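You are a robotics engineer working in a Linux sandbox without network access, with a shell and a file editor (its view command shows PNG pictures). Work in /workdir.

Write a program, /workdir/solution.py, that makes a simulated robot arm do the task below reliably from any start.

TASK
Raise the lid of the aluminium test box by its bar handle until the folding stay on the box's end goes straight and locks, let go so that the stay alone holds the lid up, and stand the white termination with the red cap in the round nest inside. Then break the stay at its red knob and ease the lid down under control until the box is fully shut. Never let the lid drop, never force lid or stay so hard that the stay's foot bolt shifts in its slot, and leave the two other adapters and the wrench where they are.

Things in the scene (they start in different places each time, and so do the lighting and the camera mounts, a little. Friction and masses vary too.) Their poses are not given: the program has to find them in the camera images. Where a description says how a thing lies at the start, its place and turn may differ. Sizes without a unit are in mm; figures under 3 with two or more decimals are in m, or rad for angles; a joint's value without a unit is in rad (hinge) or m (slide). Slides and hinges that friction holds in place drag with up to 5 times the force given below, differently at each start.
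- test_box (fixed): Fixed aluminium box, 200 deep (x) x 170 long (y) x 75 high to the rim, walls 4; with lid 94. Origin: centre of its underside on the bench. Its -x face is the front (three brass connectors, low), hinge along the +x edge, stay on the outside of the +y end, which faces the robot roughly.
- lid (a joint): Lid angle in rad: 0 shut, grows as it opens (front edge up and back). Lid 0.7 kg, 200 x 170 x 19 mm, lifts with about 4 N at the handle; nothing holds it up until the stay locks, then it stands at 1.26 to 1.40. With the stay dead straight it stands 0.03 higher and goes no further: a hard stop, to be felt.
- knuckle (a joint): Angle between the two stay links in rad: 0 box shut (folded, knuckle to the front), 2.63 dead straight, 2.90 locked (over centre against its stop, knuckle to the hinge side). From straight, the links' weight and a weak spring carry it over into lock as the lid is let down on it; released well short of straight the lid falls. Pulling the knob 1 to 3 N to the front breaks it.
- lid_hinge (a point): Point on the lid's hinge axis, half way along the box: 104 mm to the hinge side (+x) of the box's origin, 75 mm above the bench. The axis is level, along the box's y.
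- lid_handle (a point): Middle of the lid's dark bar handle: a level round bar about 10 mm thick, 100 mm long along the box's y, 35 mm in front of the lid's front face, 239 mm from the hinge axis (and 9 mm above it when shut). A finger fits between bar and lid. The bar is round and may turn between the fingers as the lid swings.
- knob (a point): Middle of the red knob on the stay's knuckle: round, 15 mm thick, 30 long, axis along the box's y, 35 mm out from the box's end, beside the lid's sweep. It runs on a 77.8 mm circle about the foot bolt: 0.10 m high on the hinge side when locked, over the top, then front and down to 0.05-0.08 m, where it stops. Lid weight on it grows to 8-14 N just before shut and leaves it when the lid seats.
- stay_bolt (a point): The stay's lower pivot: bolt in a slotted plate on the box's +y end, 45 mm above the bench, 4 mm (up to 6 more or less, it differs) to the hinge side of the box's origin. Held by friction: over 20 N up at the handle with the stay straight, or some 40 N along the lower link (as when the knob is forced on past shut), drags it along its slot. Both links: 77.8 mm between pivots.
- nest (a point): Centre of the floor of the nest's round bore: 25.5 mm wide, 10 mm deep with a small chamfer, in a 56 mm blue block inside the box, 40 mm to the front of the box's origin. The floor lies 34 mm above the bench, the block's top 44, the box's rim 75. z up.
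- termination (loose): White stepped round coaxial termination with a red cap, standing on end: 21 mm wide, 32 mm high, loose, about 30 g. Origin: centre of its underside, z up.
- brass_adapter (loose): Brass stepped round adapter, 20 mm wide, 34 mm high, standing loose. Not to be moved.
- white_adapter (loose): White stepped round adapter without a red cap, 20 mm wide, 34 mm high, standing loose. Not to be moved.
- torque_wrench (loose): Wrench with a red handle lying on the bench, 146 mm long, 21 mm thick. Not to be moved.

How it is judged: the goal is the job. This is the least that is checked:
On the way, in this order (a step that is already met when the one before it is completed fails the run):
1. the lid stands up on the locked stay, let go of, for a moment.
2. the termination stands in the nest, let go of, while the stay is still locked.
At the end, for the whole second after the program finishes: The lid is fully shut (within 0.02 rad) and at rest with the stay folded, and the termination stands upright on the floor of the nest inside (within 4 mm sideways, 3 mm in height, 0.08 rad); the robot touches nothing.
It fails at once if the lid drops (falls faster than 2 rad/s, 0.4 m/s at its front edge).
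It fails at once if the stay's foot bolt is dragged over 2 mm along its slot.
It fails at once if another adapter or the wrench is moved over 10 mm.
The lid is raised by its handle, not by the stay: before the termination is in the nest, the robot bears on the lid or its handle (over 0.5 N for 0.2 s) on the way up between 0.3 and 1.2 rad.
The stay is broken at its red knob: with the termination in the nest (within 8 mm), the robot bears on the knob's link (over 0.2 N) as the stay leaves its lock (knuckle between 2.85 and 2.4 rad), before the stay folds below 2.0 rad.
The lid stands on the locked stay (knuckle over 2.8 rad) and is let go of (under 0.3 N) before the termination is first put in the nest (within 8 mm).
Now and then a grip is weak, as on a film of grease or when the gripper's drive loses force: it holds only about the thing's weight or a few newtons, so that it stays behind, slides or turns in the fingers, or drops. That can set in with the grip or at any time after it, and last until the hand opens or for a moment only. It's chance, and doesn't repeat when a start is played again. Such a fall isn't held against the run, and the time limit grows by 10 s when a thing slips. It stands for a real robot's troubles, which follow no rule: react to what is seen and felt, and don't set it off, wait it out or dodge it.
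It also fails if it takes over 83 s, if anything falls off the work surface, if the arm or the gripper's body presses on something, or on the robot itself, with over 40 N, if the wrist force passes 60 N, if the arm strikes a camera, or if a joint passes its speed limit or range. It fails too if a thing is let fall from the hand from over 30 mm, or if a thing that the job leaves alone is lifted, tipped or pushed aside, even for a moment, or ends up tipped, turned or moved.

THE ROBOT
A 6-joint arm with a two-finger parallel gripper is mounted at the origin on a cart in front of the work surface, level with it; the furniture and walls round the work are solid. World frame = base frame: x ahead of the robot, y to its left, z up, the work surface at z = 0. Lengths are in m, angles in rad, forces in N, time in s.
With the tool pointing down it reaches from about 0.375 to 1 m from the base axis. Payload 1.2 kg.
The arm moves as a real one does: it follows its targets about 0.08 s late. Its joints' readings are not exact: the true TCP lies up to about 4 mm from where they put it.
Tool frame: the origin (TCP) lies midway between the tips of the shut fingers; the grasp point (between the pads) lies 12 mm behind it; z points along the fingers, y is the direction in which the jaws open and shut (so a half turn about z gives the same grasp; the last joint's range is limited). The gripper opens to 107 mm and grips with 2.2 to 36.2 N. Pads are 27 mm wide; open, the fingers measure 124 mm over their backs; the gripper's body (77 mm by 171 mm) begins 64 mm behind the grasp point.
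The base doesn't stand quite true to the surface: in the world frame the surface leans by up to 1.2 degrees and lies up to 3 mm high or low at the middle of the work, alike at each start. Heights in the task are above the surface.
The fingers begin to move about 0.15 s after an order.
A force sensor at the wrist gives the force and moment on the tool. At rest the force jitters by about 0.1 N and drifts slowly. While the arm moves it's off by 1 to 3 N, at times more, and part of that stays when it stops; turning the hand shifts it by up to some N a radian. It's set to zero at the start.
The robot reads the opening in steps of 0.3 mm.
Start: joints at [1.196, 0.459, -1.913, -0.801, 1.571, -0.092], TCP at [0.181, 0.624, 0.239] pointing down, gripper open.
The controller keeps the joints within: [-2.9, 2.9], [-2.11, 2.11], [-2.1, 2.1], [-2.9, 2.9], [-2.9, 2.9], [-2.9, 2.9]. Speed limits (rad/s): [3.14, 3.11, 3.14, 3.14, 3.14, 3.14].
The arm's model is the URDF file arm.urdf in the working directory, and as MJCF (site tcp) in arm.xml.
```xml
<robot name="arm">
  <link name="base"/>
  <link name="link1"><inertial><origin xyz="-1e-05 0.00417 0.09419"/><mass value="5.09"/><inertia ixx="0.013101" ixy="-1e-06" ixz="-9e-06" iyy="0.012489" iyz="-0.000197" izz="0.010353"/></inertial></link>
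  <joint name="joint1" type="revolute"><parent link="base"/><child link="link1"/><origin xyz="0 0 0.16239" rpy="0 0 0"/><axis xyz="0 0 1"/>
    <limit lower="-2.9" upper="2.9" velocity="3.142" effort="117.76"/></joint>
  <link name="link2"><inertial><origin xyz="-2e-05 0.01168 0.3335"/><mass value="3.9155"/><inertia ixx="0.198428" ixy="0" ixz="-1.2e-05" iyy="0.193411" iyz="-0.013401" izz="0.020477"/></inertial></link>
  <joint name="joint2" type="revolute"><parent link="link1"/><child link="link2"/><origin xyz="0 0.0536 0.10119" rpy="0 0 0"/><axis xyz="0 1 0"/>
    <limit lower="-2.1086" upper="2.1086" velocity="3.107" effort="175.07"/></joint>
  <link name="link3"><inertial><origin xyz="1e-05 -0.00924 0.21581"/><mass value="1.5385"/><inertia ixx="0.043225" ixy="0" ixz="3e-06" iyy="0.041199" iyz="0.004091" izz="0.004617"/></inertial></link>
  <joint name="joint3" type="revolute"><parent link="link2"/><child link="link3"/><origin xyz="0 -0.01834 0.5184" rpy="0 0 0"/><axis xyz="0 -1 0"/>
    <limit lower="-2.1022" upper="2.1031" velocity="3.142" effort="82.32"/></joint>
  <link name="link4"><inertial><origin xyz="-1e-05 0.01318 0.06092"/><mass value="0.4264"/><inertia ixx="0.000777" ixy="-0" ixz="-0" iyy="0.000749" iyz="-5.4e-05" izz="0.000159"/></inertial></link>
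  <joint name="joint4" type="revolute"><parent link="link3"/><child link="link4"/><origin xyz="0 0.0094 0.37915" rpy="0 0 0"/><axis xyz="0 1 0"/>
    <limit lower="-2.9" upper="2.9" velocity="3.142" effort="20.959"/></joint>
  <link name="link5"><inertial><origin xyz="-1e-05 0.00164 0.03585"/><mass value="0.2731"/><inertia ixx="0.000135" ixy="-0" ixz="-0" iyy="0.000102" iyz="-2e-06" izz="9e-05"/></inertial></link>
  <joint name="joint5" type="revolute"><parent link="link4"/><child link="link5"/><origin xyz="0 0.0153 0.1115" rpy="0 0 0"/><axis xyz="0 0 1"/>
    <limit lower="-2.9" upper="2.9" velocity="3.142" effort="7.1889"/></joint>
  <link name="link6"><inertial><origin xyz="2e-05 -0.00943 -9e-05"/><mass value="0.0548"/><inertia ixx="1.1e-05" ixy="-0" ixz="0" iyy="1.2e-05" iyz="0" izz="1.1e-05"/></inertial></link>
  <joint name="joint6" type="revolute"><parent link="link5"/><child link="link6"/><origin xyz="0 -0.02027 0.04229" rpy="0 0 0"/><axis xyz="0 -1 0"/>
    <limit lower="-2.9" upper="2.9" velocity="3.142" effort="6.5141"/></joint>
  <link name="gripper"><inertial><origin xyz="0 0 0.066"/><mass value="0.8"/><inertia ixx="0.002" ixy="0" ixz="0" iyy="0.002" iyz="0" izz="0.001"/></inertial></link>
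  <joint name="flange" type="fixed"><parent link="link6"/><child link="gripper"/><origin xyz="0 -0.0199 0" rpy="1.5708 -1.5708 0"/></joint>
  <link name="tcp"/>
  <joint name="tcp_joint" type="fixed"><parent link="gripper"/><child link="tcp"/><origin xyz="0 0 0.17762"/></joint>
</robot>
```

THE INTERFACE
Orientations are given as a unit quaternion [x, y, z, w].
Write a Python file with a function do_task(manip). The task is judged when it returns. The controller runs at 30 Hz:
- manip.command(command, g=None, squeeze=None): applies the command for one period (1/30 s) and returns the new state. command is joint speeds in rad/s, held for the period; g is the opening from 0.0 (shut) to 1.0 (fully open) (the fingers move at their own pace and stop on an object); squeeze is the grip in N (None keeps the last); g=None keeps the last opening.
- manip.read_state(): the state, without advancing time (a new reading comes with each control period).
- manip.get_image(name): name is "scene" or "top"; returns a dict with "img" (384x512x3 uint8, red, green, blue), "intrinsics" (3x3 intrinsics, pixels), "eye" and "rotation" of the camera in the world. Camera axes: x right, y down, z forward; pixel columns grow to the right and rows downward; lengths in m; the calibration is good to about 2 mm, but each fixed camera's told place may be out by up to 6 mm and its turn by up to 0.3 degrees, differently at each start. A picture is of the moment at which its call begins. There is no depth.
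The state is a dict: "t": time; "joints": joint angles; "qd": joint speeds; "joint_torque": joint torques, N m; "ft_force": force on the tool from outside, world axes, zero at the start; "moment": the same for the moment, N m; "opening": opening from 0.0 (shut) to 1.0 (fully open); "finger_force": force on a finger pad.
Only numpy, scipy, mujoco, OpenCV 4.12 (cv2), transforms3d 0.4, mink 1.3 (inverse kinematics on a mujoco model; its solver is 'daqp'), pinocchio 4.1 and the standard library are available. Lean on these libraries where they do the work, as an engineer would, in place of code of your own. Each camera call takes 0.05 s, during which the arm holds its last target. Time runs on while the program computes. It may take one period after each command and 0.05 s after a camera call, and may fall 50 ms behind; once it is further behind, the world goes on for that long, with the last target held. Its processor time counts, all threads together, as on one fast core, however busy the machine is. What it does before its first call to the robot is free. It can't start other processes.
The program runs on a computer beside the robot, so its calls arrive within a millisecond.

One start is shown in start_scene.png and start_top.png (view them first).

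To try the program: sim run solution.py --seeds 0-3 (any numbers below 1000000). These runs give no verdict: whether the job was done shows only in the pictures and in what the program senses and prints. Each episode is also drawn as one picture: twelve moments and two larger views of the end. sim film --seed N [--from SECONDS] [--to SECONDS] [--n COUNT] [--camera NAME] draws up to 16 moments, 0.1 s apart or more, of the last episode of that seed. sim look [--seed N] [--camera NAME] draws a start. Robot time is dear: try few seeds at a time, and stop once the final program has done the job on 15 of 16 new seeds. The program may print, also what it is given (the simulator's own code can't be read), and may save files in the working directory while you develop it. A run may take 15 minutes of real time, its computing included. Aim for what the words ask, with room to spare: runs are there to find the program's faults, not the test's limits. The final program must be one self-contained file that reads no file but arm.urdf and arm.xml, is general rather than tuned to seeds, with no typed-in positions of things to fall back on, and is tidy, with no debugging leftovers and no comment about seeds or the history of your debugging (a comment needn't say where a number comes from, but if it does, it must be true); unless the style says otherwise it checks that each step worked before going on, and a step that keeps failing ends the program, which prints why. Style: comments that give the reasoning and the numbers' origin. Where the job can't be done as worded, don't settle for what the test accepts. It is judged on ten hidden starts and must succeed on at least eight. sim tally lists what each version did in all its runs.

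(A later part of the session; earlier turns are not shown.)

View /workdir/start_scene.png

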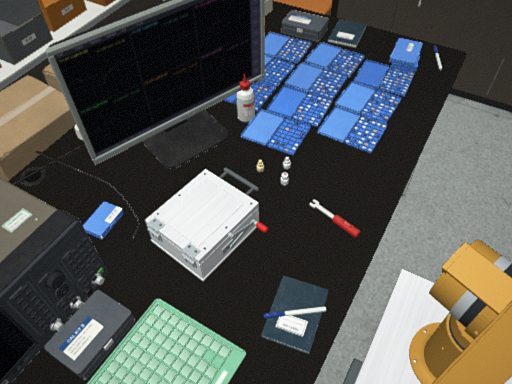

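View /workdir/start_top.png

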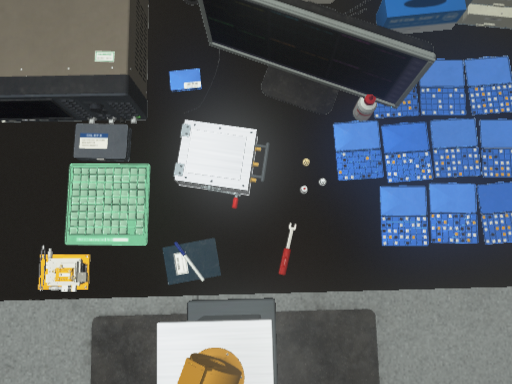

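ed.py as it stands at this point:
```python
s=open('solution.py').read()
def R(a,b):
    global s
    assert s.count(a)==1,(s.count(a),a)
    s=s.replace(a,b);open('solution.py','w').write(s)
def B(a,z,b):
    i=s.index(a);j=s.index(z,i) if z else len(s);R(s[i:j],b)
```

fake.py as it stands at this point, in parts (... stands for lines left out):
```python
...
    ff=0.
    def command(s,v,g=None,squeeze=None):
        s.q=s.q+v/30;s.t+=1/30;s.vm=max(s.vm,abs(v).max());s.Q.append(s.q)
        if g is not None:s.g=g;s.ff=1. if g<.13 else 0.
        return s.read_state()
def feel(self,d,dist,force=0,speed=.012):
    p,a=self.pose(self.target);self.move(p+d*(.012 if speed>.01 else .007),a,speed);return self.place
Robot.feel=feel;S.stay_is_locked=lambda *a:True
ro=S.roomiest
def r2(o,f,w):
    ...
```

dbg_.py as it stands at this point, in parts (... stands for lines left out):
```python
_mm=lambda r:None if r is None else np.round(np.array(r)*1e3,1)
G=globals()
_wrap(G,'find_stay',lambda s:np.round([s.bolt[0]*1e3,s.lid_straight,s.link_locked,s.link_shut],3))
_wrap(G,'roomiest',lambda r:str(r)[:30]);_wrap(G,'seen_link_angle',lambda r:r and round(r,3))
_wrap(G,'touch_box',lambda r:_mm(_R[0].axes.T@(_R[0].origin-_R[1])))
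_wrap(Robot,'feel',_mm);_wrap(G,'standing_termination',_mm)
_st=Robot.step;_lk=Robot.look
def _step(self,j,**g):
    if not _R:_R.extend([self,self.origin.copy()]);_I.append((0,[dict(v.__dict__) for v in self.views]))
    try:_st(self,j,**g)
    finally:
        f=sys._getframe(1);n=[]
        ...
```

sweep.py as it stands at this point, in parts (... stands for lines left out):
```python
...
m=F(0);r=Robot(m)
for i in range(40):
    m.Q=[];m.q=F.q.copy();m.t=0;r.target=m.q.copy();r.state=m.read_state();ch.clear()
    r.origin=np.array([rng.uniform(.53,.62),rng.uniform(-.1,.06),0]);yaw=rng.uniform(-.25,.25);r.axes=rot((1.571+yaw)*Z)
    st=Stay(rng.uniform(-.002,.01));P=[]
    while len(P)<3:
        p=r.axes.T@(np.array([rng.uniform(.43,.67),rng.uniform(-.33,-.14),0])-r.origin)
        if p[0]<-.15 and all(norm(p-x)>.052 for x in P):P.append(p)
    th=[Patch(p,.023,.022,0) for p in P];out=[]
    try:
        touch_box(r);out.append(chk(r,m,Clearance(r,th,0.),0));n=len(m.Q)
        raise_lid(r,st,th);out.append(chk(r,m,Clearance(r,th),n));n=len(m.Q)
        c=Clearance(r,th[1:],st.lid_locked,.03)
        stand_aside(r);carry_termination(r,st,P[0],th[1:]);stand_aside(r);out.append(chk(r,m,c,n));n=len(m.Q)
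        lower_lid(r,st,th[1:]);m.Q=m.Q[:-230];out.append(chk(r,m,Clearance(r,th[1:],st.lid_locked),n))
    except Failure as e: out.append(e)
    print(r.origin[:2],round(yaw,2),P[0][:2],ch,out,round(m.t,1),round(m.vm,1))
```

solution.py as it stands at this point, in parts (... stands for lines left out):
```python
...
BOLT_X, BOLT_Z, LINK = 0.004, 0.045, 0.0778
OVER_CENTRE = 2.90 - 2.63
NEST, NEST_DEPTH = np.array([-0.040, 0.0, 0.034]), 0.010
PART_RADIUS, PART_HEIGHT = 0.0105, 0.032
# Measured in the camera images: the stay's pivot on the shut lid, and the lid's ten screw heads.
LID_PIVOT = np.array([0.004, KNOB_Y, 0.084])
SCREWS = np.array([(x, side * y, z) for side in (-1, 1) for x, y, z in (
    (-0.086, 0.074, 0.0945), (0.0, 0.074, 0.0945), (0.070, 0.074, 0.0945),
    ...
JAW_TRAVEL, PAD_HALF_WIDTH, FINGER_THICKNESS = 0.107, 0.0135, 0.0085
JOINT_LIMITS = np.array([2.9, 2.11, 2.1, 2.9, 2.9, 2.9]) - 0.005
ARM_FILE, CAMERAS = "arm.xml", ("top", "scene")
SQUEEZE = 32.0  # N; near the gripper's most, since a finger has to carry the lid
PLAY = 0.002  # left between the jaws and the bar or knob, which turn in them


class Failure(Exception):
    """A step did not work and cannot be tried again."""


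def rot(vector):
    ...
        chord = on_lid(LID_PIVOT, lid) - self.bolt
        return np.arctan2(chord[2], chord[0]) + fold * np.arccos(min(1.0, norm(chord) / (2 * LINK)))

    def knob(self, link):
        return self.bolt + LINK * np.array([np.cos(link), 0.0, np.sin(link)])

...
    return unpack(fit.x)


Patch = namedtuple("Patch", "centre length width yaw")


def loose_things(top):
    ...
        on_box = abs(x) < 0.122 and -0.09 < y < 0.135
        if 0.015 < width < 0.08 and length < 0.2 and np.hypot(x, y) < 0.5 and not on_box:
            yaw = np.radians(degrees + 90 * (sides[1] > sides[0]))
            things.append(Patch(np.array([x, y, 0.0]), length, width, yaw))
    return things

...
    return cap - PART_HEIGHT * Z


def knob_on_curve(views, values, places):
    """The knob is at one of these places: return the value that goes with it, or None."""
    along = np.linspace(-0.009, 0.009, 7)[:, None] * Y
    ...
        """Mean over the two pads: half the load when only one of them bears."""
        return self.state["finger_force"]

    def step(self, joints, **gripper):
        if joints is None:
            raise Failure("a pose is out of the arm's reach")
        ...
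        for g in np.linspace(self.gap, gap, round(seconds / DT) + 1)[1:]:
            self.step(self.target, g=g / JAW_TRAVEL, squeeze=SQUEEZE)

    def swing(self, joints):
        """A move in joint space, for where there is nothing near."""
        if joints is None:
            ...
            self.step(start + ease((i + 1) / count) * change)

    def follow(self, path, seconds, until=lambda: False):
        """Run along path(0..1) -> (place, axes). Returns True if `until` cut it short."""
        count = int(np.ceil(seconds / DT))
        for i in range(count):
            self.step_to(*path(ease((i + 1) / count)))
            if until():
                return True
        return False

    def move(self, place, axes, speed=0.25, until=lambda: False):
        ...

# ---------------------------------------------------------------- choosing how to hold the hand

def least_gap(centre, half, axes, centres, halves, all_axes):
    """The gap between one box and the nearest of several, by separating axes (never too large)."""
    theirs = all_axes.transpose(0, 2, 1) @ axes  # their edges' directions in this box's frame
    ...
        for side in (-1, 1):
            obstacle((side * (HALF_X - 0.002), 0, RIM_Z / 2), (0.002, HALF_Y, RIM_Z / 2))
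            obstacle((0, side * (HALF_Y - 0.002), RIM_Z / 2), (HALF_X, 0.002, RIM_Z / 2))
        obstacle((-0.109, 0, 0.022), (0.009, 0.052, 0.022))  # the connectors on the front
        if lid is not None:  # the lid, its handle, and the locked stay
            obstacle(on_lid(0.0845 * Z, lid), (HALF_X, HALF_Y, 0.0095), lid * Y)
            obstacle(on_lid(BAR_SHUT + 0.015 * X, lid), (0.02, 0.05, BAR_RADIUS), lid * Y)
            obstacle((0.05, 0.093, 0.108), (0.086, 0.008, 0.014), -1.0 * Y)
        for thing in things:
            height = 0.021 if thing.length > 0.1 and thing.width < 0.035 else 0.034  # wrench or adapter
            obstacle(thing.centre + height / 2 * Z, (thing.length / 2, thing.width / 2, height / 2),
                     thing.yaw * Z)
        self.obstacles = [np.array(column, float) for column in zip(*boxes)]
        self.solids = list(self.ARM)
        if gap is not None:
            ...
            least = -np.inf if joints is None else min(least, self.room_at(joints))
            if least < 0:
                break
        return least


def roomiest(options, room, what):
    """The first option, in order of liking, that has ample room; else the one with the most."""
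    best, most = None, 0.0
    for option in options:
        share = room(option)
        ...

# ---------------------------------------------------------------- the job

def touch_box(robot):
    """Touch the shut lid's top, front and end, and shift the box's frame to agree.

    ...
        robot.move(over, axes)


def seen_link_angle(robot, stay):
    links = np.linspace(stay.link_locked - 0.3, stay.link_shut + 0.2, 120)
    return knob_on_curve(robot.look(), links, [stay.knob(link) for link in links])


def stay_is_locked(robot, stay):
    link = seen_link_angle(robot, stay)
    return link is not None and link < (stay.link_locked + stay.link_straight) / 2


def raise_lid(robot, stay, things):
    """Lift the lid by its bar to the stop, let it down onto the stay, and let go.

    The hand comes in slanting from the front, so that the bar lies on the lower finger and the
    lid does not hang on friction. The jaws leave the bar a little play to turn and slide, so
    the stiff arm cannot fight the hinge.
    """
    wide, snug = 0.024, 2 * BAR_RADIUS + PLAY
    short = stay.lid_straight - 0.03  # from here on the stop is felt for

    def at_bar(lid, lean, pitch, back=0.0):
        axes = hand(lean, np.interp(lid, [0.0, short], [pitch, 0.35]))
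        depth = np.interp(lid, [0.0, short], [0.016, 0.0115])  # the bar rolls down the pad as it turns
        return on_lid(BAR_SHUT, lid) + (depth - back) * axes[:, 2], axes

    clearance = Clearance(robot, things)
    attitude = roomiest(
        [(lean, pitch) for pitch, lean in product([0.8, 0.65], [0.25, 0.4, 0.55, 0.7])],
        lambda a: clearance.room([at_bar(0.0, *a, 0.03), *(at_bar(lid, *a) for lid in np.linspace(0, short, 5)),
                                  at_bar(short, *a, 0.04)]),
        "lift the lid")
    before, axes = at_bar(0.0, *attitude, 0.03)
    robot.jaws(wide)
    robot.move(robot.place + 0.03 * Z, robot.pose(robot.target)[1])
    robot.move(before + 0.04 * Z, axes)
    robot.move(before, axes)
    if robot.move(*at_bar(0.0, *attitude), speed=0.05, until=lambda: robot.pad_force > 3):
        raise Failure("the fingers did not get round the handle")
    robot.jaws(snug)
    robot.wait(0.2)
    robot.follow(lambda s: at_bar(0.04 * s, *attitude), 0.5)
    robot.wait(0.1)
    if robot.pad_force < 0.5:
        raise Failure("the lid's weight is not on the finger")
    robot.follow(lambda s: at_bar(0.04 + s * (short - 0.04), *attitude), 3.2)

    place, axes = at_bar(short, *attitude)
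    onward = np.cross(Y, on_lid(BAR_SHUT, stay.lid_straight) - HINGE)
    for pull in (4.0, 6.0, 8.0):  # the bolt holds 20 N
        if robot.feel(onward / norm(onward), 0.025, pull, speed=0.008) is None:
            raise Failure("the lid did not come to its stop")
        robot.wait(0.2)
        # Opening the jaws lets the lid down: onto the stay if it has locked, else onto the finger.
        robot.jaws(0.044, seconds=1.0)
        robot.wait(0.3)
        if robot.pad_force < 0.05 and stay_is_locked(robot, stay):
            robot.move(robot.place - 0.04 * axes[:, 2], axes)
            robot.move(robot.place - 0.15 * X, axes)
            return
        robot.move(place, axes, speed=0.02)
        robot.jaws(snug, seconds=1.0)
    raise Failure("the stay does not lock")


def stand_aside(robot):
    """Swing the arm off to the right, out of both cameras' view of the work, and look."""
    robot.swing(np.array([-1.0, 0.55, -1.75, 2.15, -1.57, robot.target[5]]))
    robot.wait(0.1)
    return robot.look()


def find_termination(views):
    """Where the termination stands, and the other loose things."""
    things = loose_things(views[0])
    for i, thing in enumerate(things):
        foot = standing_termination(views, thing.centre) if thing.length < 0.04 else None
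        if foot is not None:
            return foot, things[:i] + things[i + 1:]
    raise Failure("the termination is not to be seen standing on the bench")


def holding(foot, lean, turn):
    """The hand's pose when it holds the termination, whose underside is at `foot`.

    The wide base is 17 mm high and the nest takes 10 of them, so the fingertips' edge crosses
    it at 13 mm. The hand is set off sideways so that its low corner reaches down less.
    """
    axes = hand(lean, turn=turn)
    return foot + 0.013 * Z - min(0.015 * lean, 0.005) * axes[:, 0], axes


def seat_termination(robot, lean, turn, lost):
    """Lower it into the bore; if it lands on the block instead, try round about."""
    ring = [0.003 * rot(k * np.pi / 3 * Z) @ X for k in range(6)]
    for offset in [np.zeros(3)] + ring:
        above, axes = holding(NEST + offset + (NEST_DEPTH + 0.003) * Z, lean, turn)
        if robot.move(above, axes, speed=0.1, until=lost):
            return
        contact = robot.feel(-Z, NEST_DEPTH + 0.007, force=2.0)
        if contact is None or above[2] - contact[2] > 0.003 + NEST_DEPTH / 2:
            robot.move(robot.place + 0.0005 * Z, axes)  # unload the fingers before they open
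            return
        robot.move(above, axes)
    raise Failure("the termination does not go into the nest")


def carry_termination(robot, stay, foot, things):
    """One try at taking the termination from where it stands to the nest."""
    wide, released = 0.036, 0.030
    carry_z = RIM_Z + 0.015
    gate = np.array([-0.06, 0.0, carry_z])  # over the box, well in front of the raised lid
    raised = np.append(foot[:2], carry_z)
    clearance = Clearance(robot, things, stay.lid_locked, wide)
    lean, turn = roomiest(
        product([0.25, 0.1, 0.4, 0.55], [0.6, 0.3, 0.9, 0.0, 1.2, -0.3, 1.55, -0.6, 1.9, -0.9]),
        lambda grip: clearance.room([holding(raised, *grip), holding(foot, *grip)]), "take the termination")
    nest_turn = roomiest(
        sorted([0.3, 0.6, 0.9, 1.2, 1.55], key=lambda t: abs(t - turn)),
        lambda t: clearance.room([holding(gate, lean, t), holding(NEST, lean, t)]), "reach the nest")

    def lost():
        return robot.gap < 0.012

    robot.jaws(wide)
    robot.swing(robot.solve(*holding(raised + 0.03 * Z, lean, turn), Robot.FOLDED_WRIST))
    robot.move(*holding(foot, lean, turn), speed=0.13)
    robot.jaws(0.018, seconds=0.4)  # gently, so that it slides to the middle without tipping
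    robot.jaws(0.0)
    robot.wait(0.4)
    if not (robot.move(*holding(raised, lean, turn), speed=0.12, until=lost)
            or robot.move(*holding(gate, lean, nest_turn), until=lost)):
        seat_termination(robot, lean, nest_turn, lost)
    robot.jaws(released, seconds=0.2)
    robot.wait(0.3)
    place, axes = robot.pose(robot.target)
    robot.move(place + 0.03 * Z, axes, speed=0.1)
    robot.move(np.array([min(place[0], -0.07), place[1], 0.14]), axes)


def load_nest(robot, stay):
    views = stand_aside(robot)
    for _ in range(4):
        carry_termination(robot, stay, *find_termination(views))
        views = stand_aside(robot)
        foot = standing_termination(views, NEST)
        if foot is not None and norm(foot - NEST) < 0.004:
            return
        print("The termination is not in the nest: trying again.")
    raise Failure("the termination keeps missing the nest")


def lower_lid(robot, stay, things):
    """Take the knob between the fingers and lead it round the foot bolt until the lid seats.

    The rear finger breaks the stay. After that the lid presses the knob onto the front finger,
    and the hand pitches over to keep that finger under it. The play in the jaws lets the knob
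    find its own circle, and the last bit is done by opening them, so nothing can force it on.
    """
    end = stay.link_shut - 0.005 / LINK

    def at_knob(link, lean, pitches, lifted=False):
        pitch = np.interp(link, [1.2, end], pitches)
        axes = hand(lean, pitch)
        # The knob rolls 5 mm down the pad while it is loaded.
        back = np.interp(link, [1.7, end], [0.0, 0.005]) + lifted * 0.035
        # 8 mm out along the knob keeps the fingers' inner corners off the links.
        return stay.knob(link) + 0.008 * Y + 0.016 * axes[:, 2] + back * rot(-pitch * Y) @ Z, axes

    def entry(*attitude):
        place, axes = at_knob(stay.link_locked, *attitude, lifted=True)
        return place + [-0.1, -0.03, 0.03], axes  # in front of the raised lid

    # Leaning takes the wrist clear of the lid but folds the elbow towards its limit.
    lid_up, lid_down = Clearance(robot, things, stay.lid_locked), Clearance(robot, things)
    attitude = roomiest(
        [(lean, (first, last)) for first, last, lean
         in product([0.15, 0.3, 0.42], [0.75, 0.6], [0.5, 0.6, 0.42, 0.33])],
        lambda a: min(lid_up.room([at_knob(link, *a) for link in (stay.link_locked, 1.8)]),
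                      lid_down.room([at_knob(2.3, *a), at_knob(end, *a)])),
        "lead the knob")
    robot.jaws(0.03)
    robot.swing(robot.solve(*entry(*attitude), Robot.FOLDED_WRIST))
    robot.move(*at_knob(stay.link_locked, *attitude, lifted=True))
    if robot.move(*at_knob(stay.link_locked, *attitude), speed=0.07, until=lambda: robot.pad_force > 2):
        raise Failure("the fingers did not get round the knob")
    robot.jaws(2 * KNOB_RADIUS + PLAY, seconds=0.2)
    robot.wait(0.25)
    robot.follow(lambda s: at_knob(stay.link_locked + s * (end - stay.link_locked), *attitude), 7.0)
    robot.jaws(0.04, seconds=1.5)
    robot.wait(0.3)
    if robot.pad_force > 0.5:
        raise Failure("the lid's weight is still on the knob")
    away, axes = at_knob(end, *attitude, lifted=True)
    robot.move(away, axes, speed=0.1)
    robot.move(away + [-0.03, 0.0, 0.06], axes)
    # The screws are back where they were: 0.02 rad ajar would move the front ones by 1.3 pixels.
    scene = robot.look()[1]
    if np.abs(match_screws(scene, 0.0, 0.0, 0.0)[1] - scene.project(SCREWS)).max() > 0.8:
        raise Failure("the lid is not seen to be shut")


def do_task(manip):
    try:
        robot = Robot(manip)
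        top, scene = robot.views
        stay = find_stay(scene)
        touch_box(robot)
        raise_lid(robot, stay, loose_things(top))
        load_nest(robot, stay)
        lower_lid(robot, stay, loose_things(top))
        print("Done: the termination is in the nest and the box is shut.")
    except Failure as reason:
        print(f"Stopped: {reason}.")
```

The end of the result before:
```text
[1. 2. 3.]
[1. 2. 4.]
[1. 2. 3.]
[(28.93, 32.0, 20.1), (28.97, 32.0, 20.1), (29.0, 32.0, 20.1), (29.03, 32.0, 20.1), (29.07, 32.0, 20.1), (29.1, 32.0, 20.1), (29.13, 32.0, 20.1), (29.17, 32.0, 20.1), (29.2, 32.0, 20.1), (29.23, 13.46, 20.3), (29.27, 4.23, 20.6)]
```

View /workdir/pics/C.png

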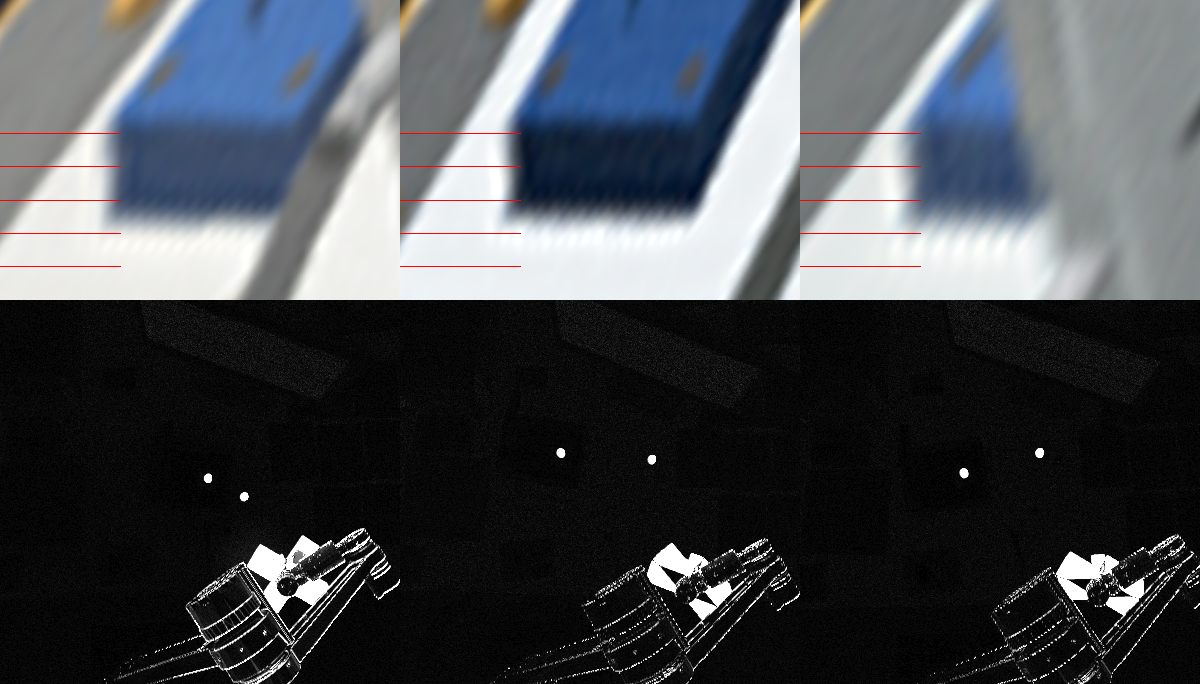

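```bash
cd /workdir; python - <<'E'
from ed import *
R('''# Measured in the camera images: the stay's pivot on the shut lid, and the lid's ten screw heads.
''','''# Measured in the pictures: the box's floor, the stay's pivot on the shut lid, the lid's screw heads.
FLOOR_Z = 0.015
''')
R("PART_RADIUS, PART_HEIGHT = 0.0105, 0.032","BLOCK_WIDTH, BLOCK_TOP = 0.056, 0.044\nPART_RADIUS, PART_HEIGHT = 0.0105, 0.032  # the termination")
B("SQUEEZE = 32.0","\n\nclass Failure","SQUEEZE = 32.0  # N, near the gripper's most: nothing here is fragile\n")
R('''"""A step did not work and cannot be tried again."""''','''"""The job cannot go on; the message says why."""''')
R('''    def knob(self, link):''','''    def lid_angle(self, link):
        return brentq(lambda lid: self.link_angle(lid) - link, 0.0, self.lid_straight)

    def knob(self, link):''')
R('''Patch = namedtuple("Patch", "centre length width yaw")
''','''Thing = namedtuple("Thing", "centre length width height yaw")  # an upright block round something
Part = namedtuple("Part", "foot axis")  # the termination: middle of its underside, direction to its cap
''')
R('''            things.append(Patch(np.array([x, y, 0.0]), length, width, yaw))''','''            height = 0.021 if length > 0.1 and width < 0.035 else 0.034  # the wrench, or an adapter
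            things.append(Thing(np.array([x, y, 0.0]), length, width, height, yaw))''')
B("            height = 0.021 if thing.length","        self.obstacles =","""            obstacle(thing.centre + thing.height / 2 * Z,
                     np.array([thing.length, thing.width, thing.height]) / 2, thing.yaw * Z)
""")
R("obstacle((-0.109, 0, 0.022), (0.009, 0.052, 0.022))  # the connectors on the front","obstacle((-0.103, 0, 0.022), (0.015, 0.052, 0.022))  # the connectors through the front wall")
R('''def knob_on_curve(''','''def find_termination(views):
    """The termination as it stands on the bench at first, and the other loose things."""
    things = loose_things(views[0])
    for i, thing in enumerate(things):
        foot = standing_termination(views, thing.centre) if thing.length < 0.04 else None
        if foot is not None:
            return Part(foot, Z), things[:i] + things[i + 1:]
    return None


def find_moved_termination(views, empty, last_at):
    """The termination, standing or lying, from where the top picture differs from one without it."""
    top = views[0]
    change = np.abs(top.img - empty).max(2)
    # Half-way contrast gives the true outline on the dark bench; in the pale box any change counts.
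    mask = (change > np.where(empty.min(2) > 140, 9, 60)).astype(np.uint8)
    mask = cv2.morphologyEx(mask, cv2.MORPH_CLOSE, np.ones((7, 7), np.uint8))
    hulls = [cv2.convexHull(outline) for outline
             in cv2.findContours(mask, cv2.RETR_EXTERNAL, cv2.CHAIN_APPROX_NONE)[0]]
    patches = [np.argwhere(cv2.fillConvexPoly(np.zeros_like(mask), hull, 1))[:, ::-1]
               for hull in hulls if 20 < cv2.contourArea(hull) < 160]
    if not patches:
        return None
    pixels = min(patches, key=lambda patch: norm(patch.mean(0) - top.project(last_at)))
    x, y, _ = top.at_height(pixels.mean(0), BLOCK_TOP + PART_RADIUS)
    if max(abs(x - NEST[0]), abs(y)) < BLOCK_WIDTH / 2:
        ground = BLOCK_TOP
    else:
        ground = FLOOR_Z if abs(x) < HALF_X and abs(y) < HALF_Y else 0.0
    foot = standing_termination(views, top.at_height(pixels.mean(0), ground + 0.016) - 0.016 * Z)
    if foot is not None:
        return Part(foot, Z)
    points = top.at_height(pixels, ground + PART_RADIUS)
    middle = points.mean(0)
    axis = np.linalg.svd(points - middle, full_matrices=False)[2][0]

    def red_towards(direction):
        end = [middle + along * direction + across * np.cross(Z, direction)
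               for along, across in product(np.linspace(0.012, 0.02, 5), np.linspace(-0.004, 0.004, 5))]
        return sum(view.sample(view.redness(), end).max() for view in views)

    axis = max(axis, -axis, key=red_towards)
    return Part(middle - 0.015 * axis, axis)


def knob_on_curve(''')
R('''        """Run along path(0..1) -> (place, axes). Returns True if `until` cut it short."""''','''        """Run along path(0..1) -> (place, axes[, gap]). Returns True if `until` cut it short."""''')
R('''            if until():
                return True''','''            if until():
                self.step(self.state["joints"])  # stop here, not at the target that has run ahead
                return True''')
B("    def step(self, joints","    def swing(",'''    def step(self, joints, gap=None):
        """One control period towards these joint angles and, if given, this gap between the pads."""
        if joints is None:
            raise Failure("a pose is out of the arm's reach")
        speeds = (joints - self.target) / DT
        speeds /= max(1.0, np.abs(speeds).max() / 2.6)  # the joints allow 3.1 rad/s
        self.state = self.manip.command(speeds, None if gap is None else min(gap / JAW_TRAVEL, 1.0), SQUEEZE)
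        self.target = self.target + speeds * DT
        if norm(self.force) > 35:  # the job itself needs about 20 N at most
            raise Failure("the hand ran into something")

    def step_to(self, place, axes, gap=None):
        self.step(self.solve(place, axes, self.target), gap)

    def wait(self, seconds):
        for _ in range(round(seconds / DT)):
            self.step(self.target)

    def jaws(self, gap, seconds=DT):
        """Order a gap between the pads, at once or spread over some seconds."""
        for part_way in np.linspace(self.gap, gap, round(seconds / DT) + 1)[1:]:
            self.step(self.target, part_way)

''')
R('''    def feel(self''','''    def shift(self, offset, speed=0.25, until=lambda: False):
        place, axes = self.pose(self.target)
        return self.move(place + offset, axes, speed, until)

    def feel(self''')
R('''def touch_box(robot):''','''def persist(attempt, complaint, tries=3):
    """Repeat an attempt until it gives something other than None or False, and return that."""
    for _ in range(tries):
        result = attempt()
        if result:
            return result
        print(f"Trouble: {complaint}.")
    raise Failure(f"{complaint}, {tries} times over")


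def touch_box(robot):''')
B("def seen_link_angle",None,'''def stay_is_locked(robot, stay):
    """Whether the knob is seen on the hinge side of straight."""
    links = np.linspace(stay.link_locked - 0.3, stay.link_shut + 0.2, 120)
    link = knob_on_curve(robot.look(), links, [stay.knob(link) for link in links])
    return link is not None and link < (stay.link_locked + stay.link_straight) / 2


def raise_lid(robot, stay, things):
    """Lift the lid by its bar to the stop, let it down onto the stay, and let go.

    The open hand comes in slanting from the front and takes the bar on its lower finger. That
    finger is at the end of its travel, so the lid hangs neither on friction nor on the gripper's
    drive, and the bar is free to roll and slide, so the stiff arm cannot fight the hinge.
    """
    under = -0.035  # a lid angle that puts the finger 8 mm below the bar
    short = stay.lid_straight - 0.03  # from here on the stop is felt for

    def at_bar(lid, lean, pitch, back=0.0):
        axes = hand(lean, np.interp(lid, [0.0, short], [pitch, 0.35]))
        depth = np.interp(lid, [0.0, short], [0.018, 0.0135])  # the bar rolls down the pad as it turns
        offset = [0.0, JAW_TRAVEL / 2 - BAR_RADIUS, depth - back]
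        return on_lid(BAR_SHUT, lid) + axes @ offset, axes

    clearance = Clearance(robot, things)
    attitude = roomiest(
        [(lean, pitch) for pitch, lean in product([0.8, 0.65], [0.25, 0.4, 0.55, 0.7])],
        lambda a: clearance.room([at_bar(under, *a, 0.04)] + [at_bar(lid, *a) for lid in np.linspace(0, short, 5)]),
        "lift the lid")

    def take_weight():
        robot.move(*at_bar(under, *attitude, 0.04), speed=0.1)
        if robot.move(*at_bar(under, *attitude), speed=0.05, until=lambda: robot.pad_force > 3):
            return False
        robot.follow(lambda s: at_bar(under + s * (0.04 - under), *attitude), 0.7)
        robot.wait(0.1)
        return robot.pad_force > 0.5

    def lock():
        # The bolt holds 20 N; the lid itself needs under 1 N up here.
        if robot.feel(onward, 0.03, force=4.0, speed=0.008) is None:
            return False
        robot.wait(0.2)
        # A locked stay takes the lid after 7 mm; otherwise the lid stays on the finger.
        robot.shift(-0.017 * onward, speed=0.018)
        robot.wait(0.3)
        return robot.pad_force < 0.05 and stay_is_locked(robot, stay)

    onward = rot(stay.lid_straight * Y) @ Z
    robot.shift(0.04 * Z)
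    robot.jaws(JAW_TRAVEL)
    before, axes = at_bar(under, *attitude, 0.04)
    robot.move(before + 0.02 * Z, axes)
    persist(take_weight, "the finger did not get under the handle")
    robot.follow(lambda s: at_bar(0.04 + s * (short - 0.04), *attitude), 3.2)
    persist(lock, "the stay did not lock")
    robot.shift(0.03 * Z - 0.01 * X)
    robot.shift(-0.17 * X)


def stand_aside(robot):
    """Swing the arm off to the right, out of both cameras' view of the work."""
    robot.swing(np.array([-1.1, 0.55, -1.75, 2.15, -1.57, -1.0]))
    robot.wait(0.2)


def holding(foot, lean, turn):
    """The hand's pose when it holds the termination upright with its underside at `foot`.

    The wide base is some 17 mm high and the nest takes 10 of them, so the fingertips' edge
    crosses it at 13 mm. The hand is set off along that edge so that its low corner hangs less.
    """
    axes = hand(lean, turn=turn)
    return foot + GRIP_HEIGHT * Z - np.clip(0.015 * lean, -0.005, 0.005) * axes[:, 0], axes


def holding_lying(part, slant, side):
    """The hand's pose across the lying termination, its wrist slanted towards the cap.

    `side`, 1 or -1, picks one of the two equal grips that are half a turn apart.
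    """
    turn = np.arctan2(-side * part.axis[0], side * part.axis[1])
    axes = hand(side * slant, turn=turn)
    deeper = (PART_RADIUS - 0.002 - PAD_HALF_WIDTH * abs(np.sin(slant))) / np.cos(slant)  # 2 mm off the ground
    return part.foot + GRIP_HEIGHT * part.axis + deeper * axes[:, 2], axes


def hoisted(place, axes):
    """The pose above, at which the held termination passes 20 mm over the box's rim."""
    return np.append(place[:2], RIM_Z + 0.02 + GRIP_HEIGHT), axes


class Loader:
    """Brings the termination into the nest, and fetches it back if it slips or falls."""

    OPEN_GAP = 0.035  # 7 mm either side of the termination, and no wider because of its neighbours

    def __init__(self, robot, stay):
        self.robot, self.lid = robot, stay.lid_locked
        stand_aside(robot)
        self.part, self.others = persist(lambda: find_termination(robot.look()),
                                         "no termination with a red cap is to be seen")
        self.home = self.part.foot  # a spot known to be free
        top = robot.views[0]
        spot = np.zeros(top.img.shape[:2], np.uint8)
        cv2.circle(spot, np.round(top.project(self.home + PART_HEIGHT / 2 * Z)).astype(int), 8, 1, -1)
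        self.empty = cv2.inpaint(top.img.astype(np.uint8), spot, 2, cv2.INPAINT_NS)

    def attempt(self):
        """Move the termination one stage on, then look. Returns whether it stands in the nest."""
        robot, things = self.robot, list(self.others)
        if self.part.foot[2] < BLOCK_TOP - 0.002:
            things.append(Thing(NEST * [1, 1, 0], BLOCK_WIDTH, BLOCK_WIDTH, BLOCK_TOP, 0.0))
        clearance = Clearance(robot, things, self.lid, self.OPEN_GAP)
        if self.part.axis[2] > 0.5:
            self.carry_to_nest(clearance)
        else:
            self.set_upright(clearance)
        last_at = robot.place
        self.let_go()
        stand_aside(robot)
        foot = standing_termination(robot.look(), NEST)
        if foot is not None and norm(foot - NEST) < 0.004:  # 2.3 mm of play, and the cameras' error
            return True
        self.part = persist(lambda: find_moved_termination(robot.look(), self.empty, last_at),
                            "the termination is lost from sight")
        return False

    def dropped(self):
        return self.robot.gap < 0.012

    def pick(self, place, axes):
        """Grip at this pose and hoist. Returns whether the termination came along, firmly held."""
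        robot = self.robot
        robot.jaws(self.OPEN_GAP)
        robot.swing(robot.solve(hoisted(place, axes)[0] + 0.02 * Z, axes, Robot.FOLDED_WRIST))
        robot.move(place + 0.032 * Z, axes)
        if robot.move(place, axes, speed=0.04, until=lambda: robot.pad_force > 1):
            if robot.place[2] > place[2] + 0.005:
                return False  # a finger came down on top of it
            robot.shift(0.002 * Z)
        robot.jaws(0.018, seconds=0.4)  # gently, so that it slides to the middle without tipping
        robot.jaws(0.0)
        robot.wait(0.3)
        if not robot.move(*hoisted(place, axes), speed=0.15, until=lambda: robot.pad_force < SQUEEZE / 2):
            return True
        # The grip is failing: put it back down rather than carry it over the box like that.
        if not self.dropped():
            self.set_down(place, axes)
        return False

    def set_down(self, place, axes):
        """Lower to this pose, feeling for the ground early in case it has slid down in the grip."""
        robot = self.robot
        height = min(0.012, robot.place[2] - place[2])
        if not robot.move(place + height * Z, axes, speed=0.15, until=self.dropped):
            robot.feel(-Z, height + 0.002, speed=0.018)

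    def let_go(self):
        robot = self.robot
        robot.move(robot.place + 0.0005 * Z, robot.pose(robot.target)[1])  # unload the fingers first
        robot.jaws(0.030, seconds=0.2)
        robot.wait(0.25)
        robot.shift(0.03 * Z, speed=0.1)
        place, axes = hoisted(*robot.pose(robot.target))
        robot.move(place + 0.02 * Z, axes)

    def carry_to_nest(self, clearance):
        foot = self.part.foot
        lean, turn = roomiest(
            product([0.25, 0.1, 0.4, 0.55], [0.6, 0.3, 0.9, 0.0, 1.2, -0.3, 1.55, -0.6, 1.9, -0.9]),
            lambda grip: clearance.room_down_to(holding(foot, *grip)), "take the termination")
        in_box = Clearance(self.robot, [], self.lid)
        nest_turn = roomiest(sorted([0.6, 0.9, 1.2, 1.55], key=lambda t: abs(t - turn)),
                             lambda t: in_box.room_down_to(holding(NEST, lean, t)), "reach the nest")
        seated = holding(NEST, lean, nest_turn)
        if self.pick(*holding(foot, lean, turn)) and not self.robot.move(*hoisted(*seated), until=self.dropped):
            self.seat(*seated)

    def seat(self, place, axes):
        """Lower it into the bore; if it lands on the block instead, try round about."""
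        robot = self.robot
        height = NEST_DEPTH + 0.010  # with 10 mm to spare in case it has slid down in the grip
        for offset in [0 * X] + [0.003 * rot(k * np.pi / 2 * Z) @ X for k in range(4)]:
            if robot.move(place + offset + height * Z, axes, speed=0.15, until=self.dropped):
                return
            contact = robot.feel(-Z, height + 0.004, force=2.0)
            if contact is None or contact[2] < place[2] + NEST_DEPTH / 2 or self.dropped():
                return
            # Stopped high: on the block, or on the nest's floor after a slide. Only the bore has a wall.
            height = contact[2] - place[2] + 0.003
            robot.move(place + offset + height * Z, axes)
            walled = robot.feel(axes[:, 1], 0.007) is not None
            if walled:
                robot.move(contact, axes)
                return
        raise Failure("the termination does not go into the nest")

    def set_upright(self, clearance):
        """Stand the fallen termination on its first spot, or failing that lay it there.

        Standing it up takes a quarter turn about the jaws' axis, from a slant towards its cap to
        one the other way. Where that grip has no room, it is first laid with its cap to the robot.
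        """
        slant = np.pi / 4
        laid = Part(self.home + PART_RADIUS * Z - PART_HEIGHT / 2 * Y, Y)
        stand = [(holding_lying(self.part, slant, side), (self.home + GRIP_HEIGHT * Z, hand(-side * slant, turn=t)))
                 for side, turns in ((1, [-1.6, -2.0]), (-1, [0.0, 0.6, 1.2])) for t in turns]
        lay = [(holding_lying(self.part, s, side), holding_lying(laid, s, side))
               for s, side in product([0.0, 0.25, -0.25, 0.5, -0.5], [1, -1])]

        def room(move):
            return min(clearance.room_down_to(pose) for pose in move)

        start, end = roomiest([move for move in stand if room(move) > 0.5] or lay, room,
                              "take the fallen termination")
        if self.pick(*start):
            self.robot.swing(self.robot.solve(*hoisted(*end), Robot.FOLDED_WRIST))
            self.set_down(*end)


def lower_lid(robot, stay, things):
    """Take the knob between the fingers and lead it round the foot bolt until the lid seats.

    The rear finger breaks the stay, and the lid then presses the knob onto the front finger.
    While that load is still light the jaws open fully, the front finger staying put, so that
    the heavy part rests on its end stop, not on the drive, and nothing can force the knob on.
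    The hand pitches over as it goes to keep that finger under the knob.
    """
    wide, snug = 0.030, 2 * KNOB_RADIUS + 0.002  # the play lets the knob turn and find its own circle
    handover = 1.7  # link angle, just past the top: the lid presses with about 2 N
    nearly, beyond = stay.link_shut + np.array([-0.008, 0.006]) / LINK

    def at_knob(link, gap, lean, pitches):
        pitch = np.interp(link, [1.2, nearly], pitches)
        axes = hand(lean, pitch)
        rolled = np.interp(link, [handover, nearly], [0.0, 0.003])  # the loaded knob rolls down the pad
        offset = axes @ [0.0, (gap - snug) / 2, 0.016] + rolled * rot(-pitch * Y) @ Z
        return stay.knob(link) + 0.008 * Y + offset, axes  # 8 mm out keeps the fingers off the links

    def room(attitude):
        return min(up.room([at_knob(stay.link_locked, snug, *attitude)]),
                   part_way.room([at_knob(handover, gap, *attitude) for gap in (snug, JAW_TRAVEL)]),
                   down.room([at_knob(link, JAW_TRAVEL, *attitude) for link in (2.3, beyond)]))

    # Leaning and pitching take the wrist clear of the lid, but fold the elbow towards its limit.
    up, part_way, down = (Clearance(robot, things, lid) for lid in (stay.lid_locked, stay.lid_angle(handover), None))
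    attitude = roomiest([(lean, (first, 0.8)) for first, lean
                         in product([0.15, 0.3, 0.42], [0.5, 0.6, 0.42, 0.34, 0.27])], room, "lead the knob")
    locked, axes = at_knob(stay.link_locked, snug, *attitude)
    over = locked + 0.035 * np.cross(axes[:, 1], Y)

    def lead(start, end, gap, seconds):
        robot.follow(lambda s: at_knob(start + s * (end - start), gap, *attitude), seconds)

    def straddle():
        robot.move(over, axes)
        return not robot.move(locked, axes, speed=0.05, until=lambda: robot.pad_force > 2)

    robot.jaws(wide)
    robot.swing(robot.solve(over + [-0.1, -0.03, 0.03], axes, Robot.FOLDED_WRIST))  # in front of the lid
    persist(straddle, "the fingers did not get round the knob")
    robot.jaws(snug, seconds=0.2)
    robot.wait(0.25)
    lead(stay.link_locked, handover, snug, 2.8)
    if robot.pad_force < 0.1:
        raise Failure("the lid's weight did not come onto the finger at the knob")
    robot.follow(lambda s: (*at_knob(handover, robot.gap, *attitude), snug + s * (JAW_TRAVEL - snug)), 2.0)
    robot.follow(lambda s: at_knob(handover, robot.gap, *attitude), 0.3)  # the fingers lag their orders
    lead(handover, nearly, JAW_TRAVEL, 3.6)  # some 0.4 rad/s at the lid
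    lead(nearly, beyond, JAW_TRAVEL, 2.0)
    robot.wait(0.2)
    if robot.pad_force > 0.5:
        raise Failure("the lid's weight is still on the knob: something keeps it from shutting")
    robot.shift(-0.03 * X + 0.01 * Z, speed=0.1)
    robot.shift(-0.06 * X + 0.09 * Z)


def lid_is_shut(robot):
    """Whether the screws are back in place: 0.02 rad ajar moves the front ones by over a pixel."""
    scene = robot.look()[1]
    return np.abs(match_screws(scene, 0.0, 0.0, 0.0)[1] - scene.project(SCREWS)).max() < 0.8


def do_task(manip):
    try:
        robot = Robot(manip)
        top, scene = robot.views
        stay, things = find_stay(scene), loose_things(top)
        touch_box(robot)
        raise_lid(robot, stay, things)
        loader = Loader(robot, stay)
        persist(loader.attempt, "the termination is not yet in the nest", tries=5)
        lower_lid(robot, stay, loader.others)
        persist(lambda: lid_is_shut(robot), "the lid is not seen to be shut")
        print("Done: the termination is in the nest and the box is shut.")
    except Failure as reason:
        print(f"Stopped: {reason}.")
''')
R("SQUEEZE = 32.0","GRIP_HEIGHT = 0.013  # of the fingertips on the termination, above its underside\nSQUEEZE = 32.0")
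B("def hoisted(","class Loader","")
R("def least_gap(",'''def hoisted(place, axes):
    """The pose above, at which the held termination passes 20 mm over the box's rim."""
    return np.append(place[:2], RIM_Z + 0.02 + GRIP_HEIGHT), axes


def least_gap(''')
R('''        return least

''','''        return least

    def room_down_to(self, pose):
        return self.room([hoisted(*pose), pose])

''')
d=open('dbg_.py').read()
d=d.replace("_wrap(G,'seen_link_angle',lambda r:r and round(r,3))","_wrap(G,'knob_on_curve',lambda r:r and round(r,3));_wrap(G,'find_moved_termination',lambda r:r and _mm(r).tolist())")
d=d.replace("def _step(self,j,**g)","def _step(self,j,g=None)").replace("_st(self,j,**g)","_st(self,j,g)")
open('dbg_.py','w').write(d)
f=open('fake.py').read()
f=f.replace("        if g is not None:s.g=g;s.ff=1. if g<.13 else 0.\n","""        if g is not None:s.g=g
        import sys;fr=sys._getframe(1);n=[]
        while fr:n.append(fr.f_code.co_name);fr=fr.f_back
        s.ff=32 if s.g==0 else 1 if 'take_weight' in n else .3 if 'lead' in n else 0
""")
open('fake.py','w').write(f)
t=open('sweep.py').read()
t=t.replace("Patch(p,.023,.022,0)","Thing(p,.023,.022,.034,0)").replace("stand_aside(r);carry_termination(r,st,P[0],th[1:]);stand_aside(r);","S.find_termination=lambda v:(Part(P[0],Z),th[1:]);S.standing_termination=lambda *a:NEST;Loader(r,st).attempt();")
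t=t.replace("m.Q=m.Q[:-230];","out.append(chk(r,m,Clearance(r,th[1:]),n));m.Q=m.Q[:-300];").replace("uniform(.53,.62)","uniform(.52,.63)").replace("p[0]<-.15","p[0]<-.14")
open('sweep.py','w').write(t)
E
python sweep.py
```

```text
3.10.0
[0.576 0.052] -0.18 [-0.31   0.017] [((0.25, 0.8), 5.53), ((0.25, 0.6), 4.79), (0.6, 2.05), ((0.42, (0.42, 0.8)), 1.1)] [3.79, 5.53, 1.65, 1.93, 1.1] 52.0 1.6
[ 0.603 -0.014] -0.09 [-0.238  0.08 ] [((0.25, 0.8), 2.74), ((0.25, 0.6), 4.54), (0.6, 2.05), ((0.6, (0.15, 0.8)), 1.48)] [3.21, 2.74, 1.65, 2.75, 1.48] 51.5 1.6
[ 0.58  -0.056] -0.17 [-0.253 -0.017] [((0.25, 0.8), 3.73), ((0.25, 0.6), 2.71), (0.6, 2.05), ((0.5, (0.3, 0.8)), 1.43)] [3.06, 3.48, 1.65, 2.88, 1.43] 51.3 1.6
[0.576 0.02 ] -0.18 [-0.195 -0.053] [((0.25, 0.8), 4.64), ((0.25, 0.6), 2.05), (0.6, 2.05), ((0.42, (0.42, 0.8)), 1.24)] [3.83, 3.95, 1.65, 2.84, 1.24] 51.5 1.6
[0.614 0.038] 0.19 [-0.338  0.185] [((0.4, 0.8), 1.53), ((0.25, 0.6), 4.16), (0.6, 1.83), ((0.5, (0.15, 0.8)), 1.71)] [3.53, 1.52, 1.59, 4.68, 1.3] 52.3 1.6
[0.544 0.002] 0.15 [-0.226  0.113] [((0.25, 0.8), 2.6), ((0.25, 0.6), 5.11), (0.6, 2.05), ((0.42, (0.42, 0.8)), 1.35)] [4.16, 2.33, 1.65, 2.1, 1.35] 51.3 1.6
[0.594 0.047] 0.16 [-0.325  0.059] [((0.25, 0.8), 1.55), ((0.25, 0.3), 1.53), (0.6, 2.05), ((0.5, (0.15, 0.8)), 1.48)] [3.84, 1.55, 1.63, 3.99, 1.48] 52.3 1.6
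[ 0.596 -0.071] -0.05 [-0.184  0.094] [((0.25, 0.8), 1.9), ((0.25, 0.6), 2.04), (0.9, 2.46), ((0.6, (0.15, 0.8)), 1.7)] [3.63, 1.56, 1.57, 2.29, 1.7] 51.0 1.6
[0.615 0.001] 0.16 [-0.282  0.1  ] [((0.55, 0.8), 2.38), ((0.25, 0.6), 2.09), (0.6, 1.61), ((0.5, (0.15, 0.8)), 1.82)] [4.02, 2.37, 1.39, 4.88, 1.54] 51.9 1.6
[0.548 0.022] 0.1 [-0.268  0.055] [((0.25, 0.8), 3.22), ((0.25, 0.6), 3.91), (0.9, 2.64), ((0.42, (0.3, 0.8)), 1.35)] [4.29, 2.95, 2.12, 1.75, 1.21] 51.5 1.6
[ 0.6   -0.042] -0.03 [-0.253  0.137] [((0.25, 0.8), 2.01), ((0.25, 0.6), 5.92), (0.6, 1.66), ((0.6, (0.15, 0.8)), 1.61)] [3.51, 1.97, 1.42, 2.38, 1.61] 51.3 1.6
[0.586 0.047] 0.09 [-0.27   0.163] [((0.25, 0.8), 2.5), ((0.25, 0.6), 3.91), (0.6, 1.87), ((0.5, (0.3, 0.8)), 1.82)] [3.85, 2.5, 1.64, 3.39, 1.82] 51.8 1.6
[0.552 0.023] 0.01 [-0.278 -0.106] [((0.25, 0.8), 3.92), ((0.4, -0.3), 1.49), (0.6, 1.97), ((0.42, (0.3, 0.8)), 1.35)] [4.05, 3.64, 1.49, 1.89, 1.21] 51.8 1.6
[0.546 0.035] -0.05 [-0.231 -0.047] [((0.25, 0.8), 4.83), ((0.25, 0.6), 2.93), (0.6, 2.05), ((0.42, (0.42, 0.8)), 1.02)] [4.04, 4.33, 1.65, 1.02, 1.02] 51.6 1.6
[0.542 0.058] 0.13 [-0.318 -0.001] [((0.25, 0.8), 3.52), ((0.25, 0.6), 1.67), (0.6, 1.64), ((0.42, (0.42, 0.8)), 1.35)] [4.39, 3.25, 1.41, 1.43, 1.35] 52.0 1.6
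[ 0.627 -0.054] 0.12 [-0.192  0.218] [((0.55, 0.8), 1.52), ((0.25, 0.6), 6.27), (0.6, 1.78), ((0.5, (0.15, 0.8)), 1.82)] [3.88, 1.51, 1.54, 4.58, 1.39] 51.4 1.6
[0.609 0.001] -0.07 [-0.257  0.155] [((0.25, 0.8), 2.55), ((0.25, 0.6), 5.82), (0.6, 2.05), ((0.6, (0.15, 0.8)), 1.49)] [3.27, 2.55, 1.65, 3.23, 1.49] 51.7 1.6
[0.615 0.017] 0.05 [-0.299  0.012] [((0.25, 0.8), 1.46), ((0.4, 0.3), 1.74), (0.6, 1.97), ((0.6, (0.15, 0.8)), 1.62)] [3.35, 1.46, 1.62, 2.21, 1.62] 52.0 1.6
[ 0.578 -0.002] -0.23 [-0.21  -0.064] [((0.25, 0.8), 4.64), ((0.25, 0.6), 2.46), (0.9, 2.64), ((0.5, (0.15, 0.8)), 0.96)] [3.77, 3.95, 2.12, 0.89, 0.97] 51.5 1.6
[0.536 0.015] -0.11 [-0.32  0.06] [((0.25, 0.8), 5.13), ((0.25, 0.6), 5.15), (0.9, 2.64), ((0.34, (0.42, 0.8)), 0.88)] [3.75, 4.07, 2.12, 1.65, 0.88] 51.4 1.6
[0.625 0.027] 0.09 [-0.354  0.   ] [((0.4, 0.8), 1.93), ((0.55, 0.0), 1.67), (0.6, 1.58), ((0.6, (0.15, 0.8)), 1.59)] [3.35, 1.92, 1.65, 4.52, 1.59] 52.3 1.6
[0.602 0.004] 0.05 [-0.2    0.079] [((0.25, 0.8), 1.8), ((0.25, 0.6), 2.45), (0.9, 2.5), ((0.6, (0.15, 0.8)), 1.67)] [3.46, 1.79, 1.99, 2.4, 1.67] 51.4 1.6
[ 0.544 -0.034] -0.02 [-0.293  0.032] [((0.25, 0.8), 3.35), ((0.25, 0.6), 4.15), (0.6, 2.05), ((0.42, (0.42, 0.8)), 1.35)] [3.74, 3.08, 1.65, 1.44, 1.35] 51.2 1.6
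[ 0.535 -0.038] -0.08 [-0.276 -0.018] [((0.25, 0.8), 3.88), ((0.25, 0.6), 3.25), (0.6, 2.05), ((0.34, (0.3, 0.8)), 0.88)] [3.72, 3.59, 1.65, 2.05, 0.88] 51.3 1.6
[ 0.571 -0.085] 0.07 [-0.233  0.118] [((0.4, 0.8), 2.5), ((0.25, 0.6), 5.5), (0.6, 2.05), ((0.5, (0.15, 0.8)), 1.82)] [4.38, 2.3, 1.65, 2.71, 1.54] 51.0 1.6
[ 0.612 -0.091] -0.06 [-0.193  0.022] [((0.4, 0.8), 2.29), ((0.25, 0.6), 1.88), (0.6, 1.97), ((0.6, (0.15, 0.8)), 1.88)] [3.7, 2.12, 1.65, 3.98, 1.84] 51.2 1.6
[ 0.56  -0.091] 0.07 [-0.216  0.129] [((0.4, 0.8), 2.81), ((0.25, 0.6), 5.31), (0.9, 2.52), ((0.5, (0.15, 0.8)), 1.82)] [4.43, 2.6, 2.12, 2.05, 1.25] 50.9 1.6
[ 0.539 -0.022] -0.06 [-0.299 -0.029] [((0.25, 0.8), 3.98), ((0.25, 0.6), 2.53), (0.6, 2.05), ((0.34, (0.3, 0.8)), 0.88)] [3.8, 3.69, 1.65, 2.38, 0.88] 51.6 1.6
[0.622 0.006] -0.17 [-0.228  0.048] [((0.25, 0.8), 3.09), ((0.25, 0.6), 3.64), (0.6, 1.78), ((0.6, (0.15, 0.8)), 1.58)] [3.53, 3.09, 1.55, 3.05, 1.58] 51.7 1.6
[0.596 0.033] -0.07 [-0.175 -0.041] [((0.25, 0.8), 3.47), ((0.25, 0.9), 1.52), (0.9, 2.64), ((0.6, (0.15, 0.8)), 1.48)] [3.66, 3.47, 1.52, 1.69, 1.48] 51.6 1.6
[ 0.548 -0.084] -0.01 [-0.189  0.018] [((0.25, 0.8), 2.85), ((0.25, 0.6), 1.86), (0.6, 2.05), ((0.5, (0.42, 0.8)), 1.42)] [4.27, 2.63, 1.65, 1.42, 1.42] 50.6 1.6
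[ 0.598 -0.065] -0.09 [-0.204  0.054] [((0.25, 0.8), 2.35), ((0.25, 0.6), 2.35), (0.6, 1.94), ((0.6, (0.15, 0.8)), 1.56)] [3.49, 2.13, 1.65, 2.47, 1.56] 51.1 1.6
[ 0.53  -0.066] 0.25 [-0.273 -0.043] [((0.4, 0.8), 1.93), ((0.4, -0.6), 1.47), (0.6, 1.97), ((0.5, (0.42, 0.8)), 1.82)] [4.44, 1.71, 1.47, 2.51, 1.82] 51.2 1.6
[ 0.549 -0.037] 0.02 [-0.212  0.056] [((0.25, 0.8), 2.93), ((0.25, 0.6), 2.64), (0.9, 2.64), ((0.42, (0.3, 0.8)), 1.35)] [3.71, 2.66, 2.12, 1.97, 1.35] 50.8 1.6
[ 0.616 -0.068] -0.2 [-0.183  0.119] [((0.25, 0.8), 2.65), ((0.25, 0.6), 4.4), (0.6, 1.7), ((0.6, (0.15, 0.8)), 1.52)] [2.83, 2.65, 1.46, 4.11, 1.52] 51.2 1.6
[0.567 0.047] 0.18 [-0.183  0.131] [((0.25, 0.8), 2.43), ((0.25, 0.6), 3.64), (0.6, 1.42), ((0.5, (0.15, 0.8)), 1.45)] [4.29, 2.18, 1.17, 1.62, 1.25] 51.6 1.6
[ 0.52  -0.074] 0.11 [-0.215 -0.08 ] [((0.25, 0.8), 2.5), ((0.4, 0.3), 1.44), (0.6, 1.97), ((0.42, (0.42, 0.8)), 1.35)] [4.44, 2.2, 1.44, 1.72, 1.35] 51.0 1.6
[0.552 0.025] -0.24 [-0.258 -0.014] [((0.25, 0.8), 5.32), ((0.25, 0.6), 4.21), (0.9, 2.64), ((0.34, (0.42, 0.8)), 0.62)] [3.94, 4.33, 2.12, 1.32, 0.62] 51.5 1.6
[ 0.616 -0.078] 0.15 [-0.232  0.12 ] [((0.55, 0.8), 1.43), ((0.25, 0.6), 2.67), (0.6, 2.05), ((0.5, (0.15, 0.8)), 1.82)] [3.9, 1.35, 1.65, 2.01, 1.37] 51.5 1.6
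[ 0.599 -0.049] 0.1 [-0.145 -0.03 ] [((0.4, 0.8), 1.87), ((0.25, 0.0), 0.22), (0.6, 1.94), ((0.5, (0.15, 0.8)), 1.82)] [4.23, 1.8, 0.22, 3.06, 1.54] 51.2 1.6
```

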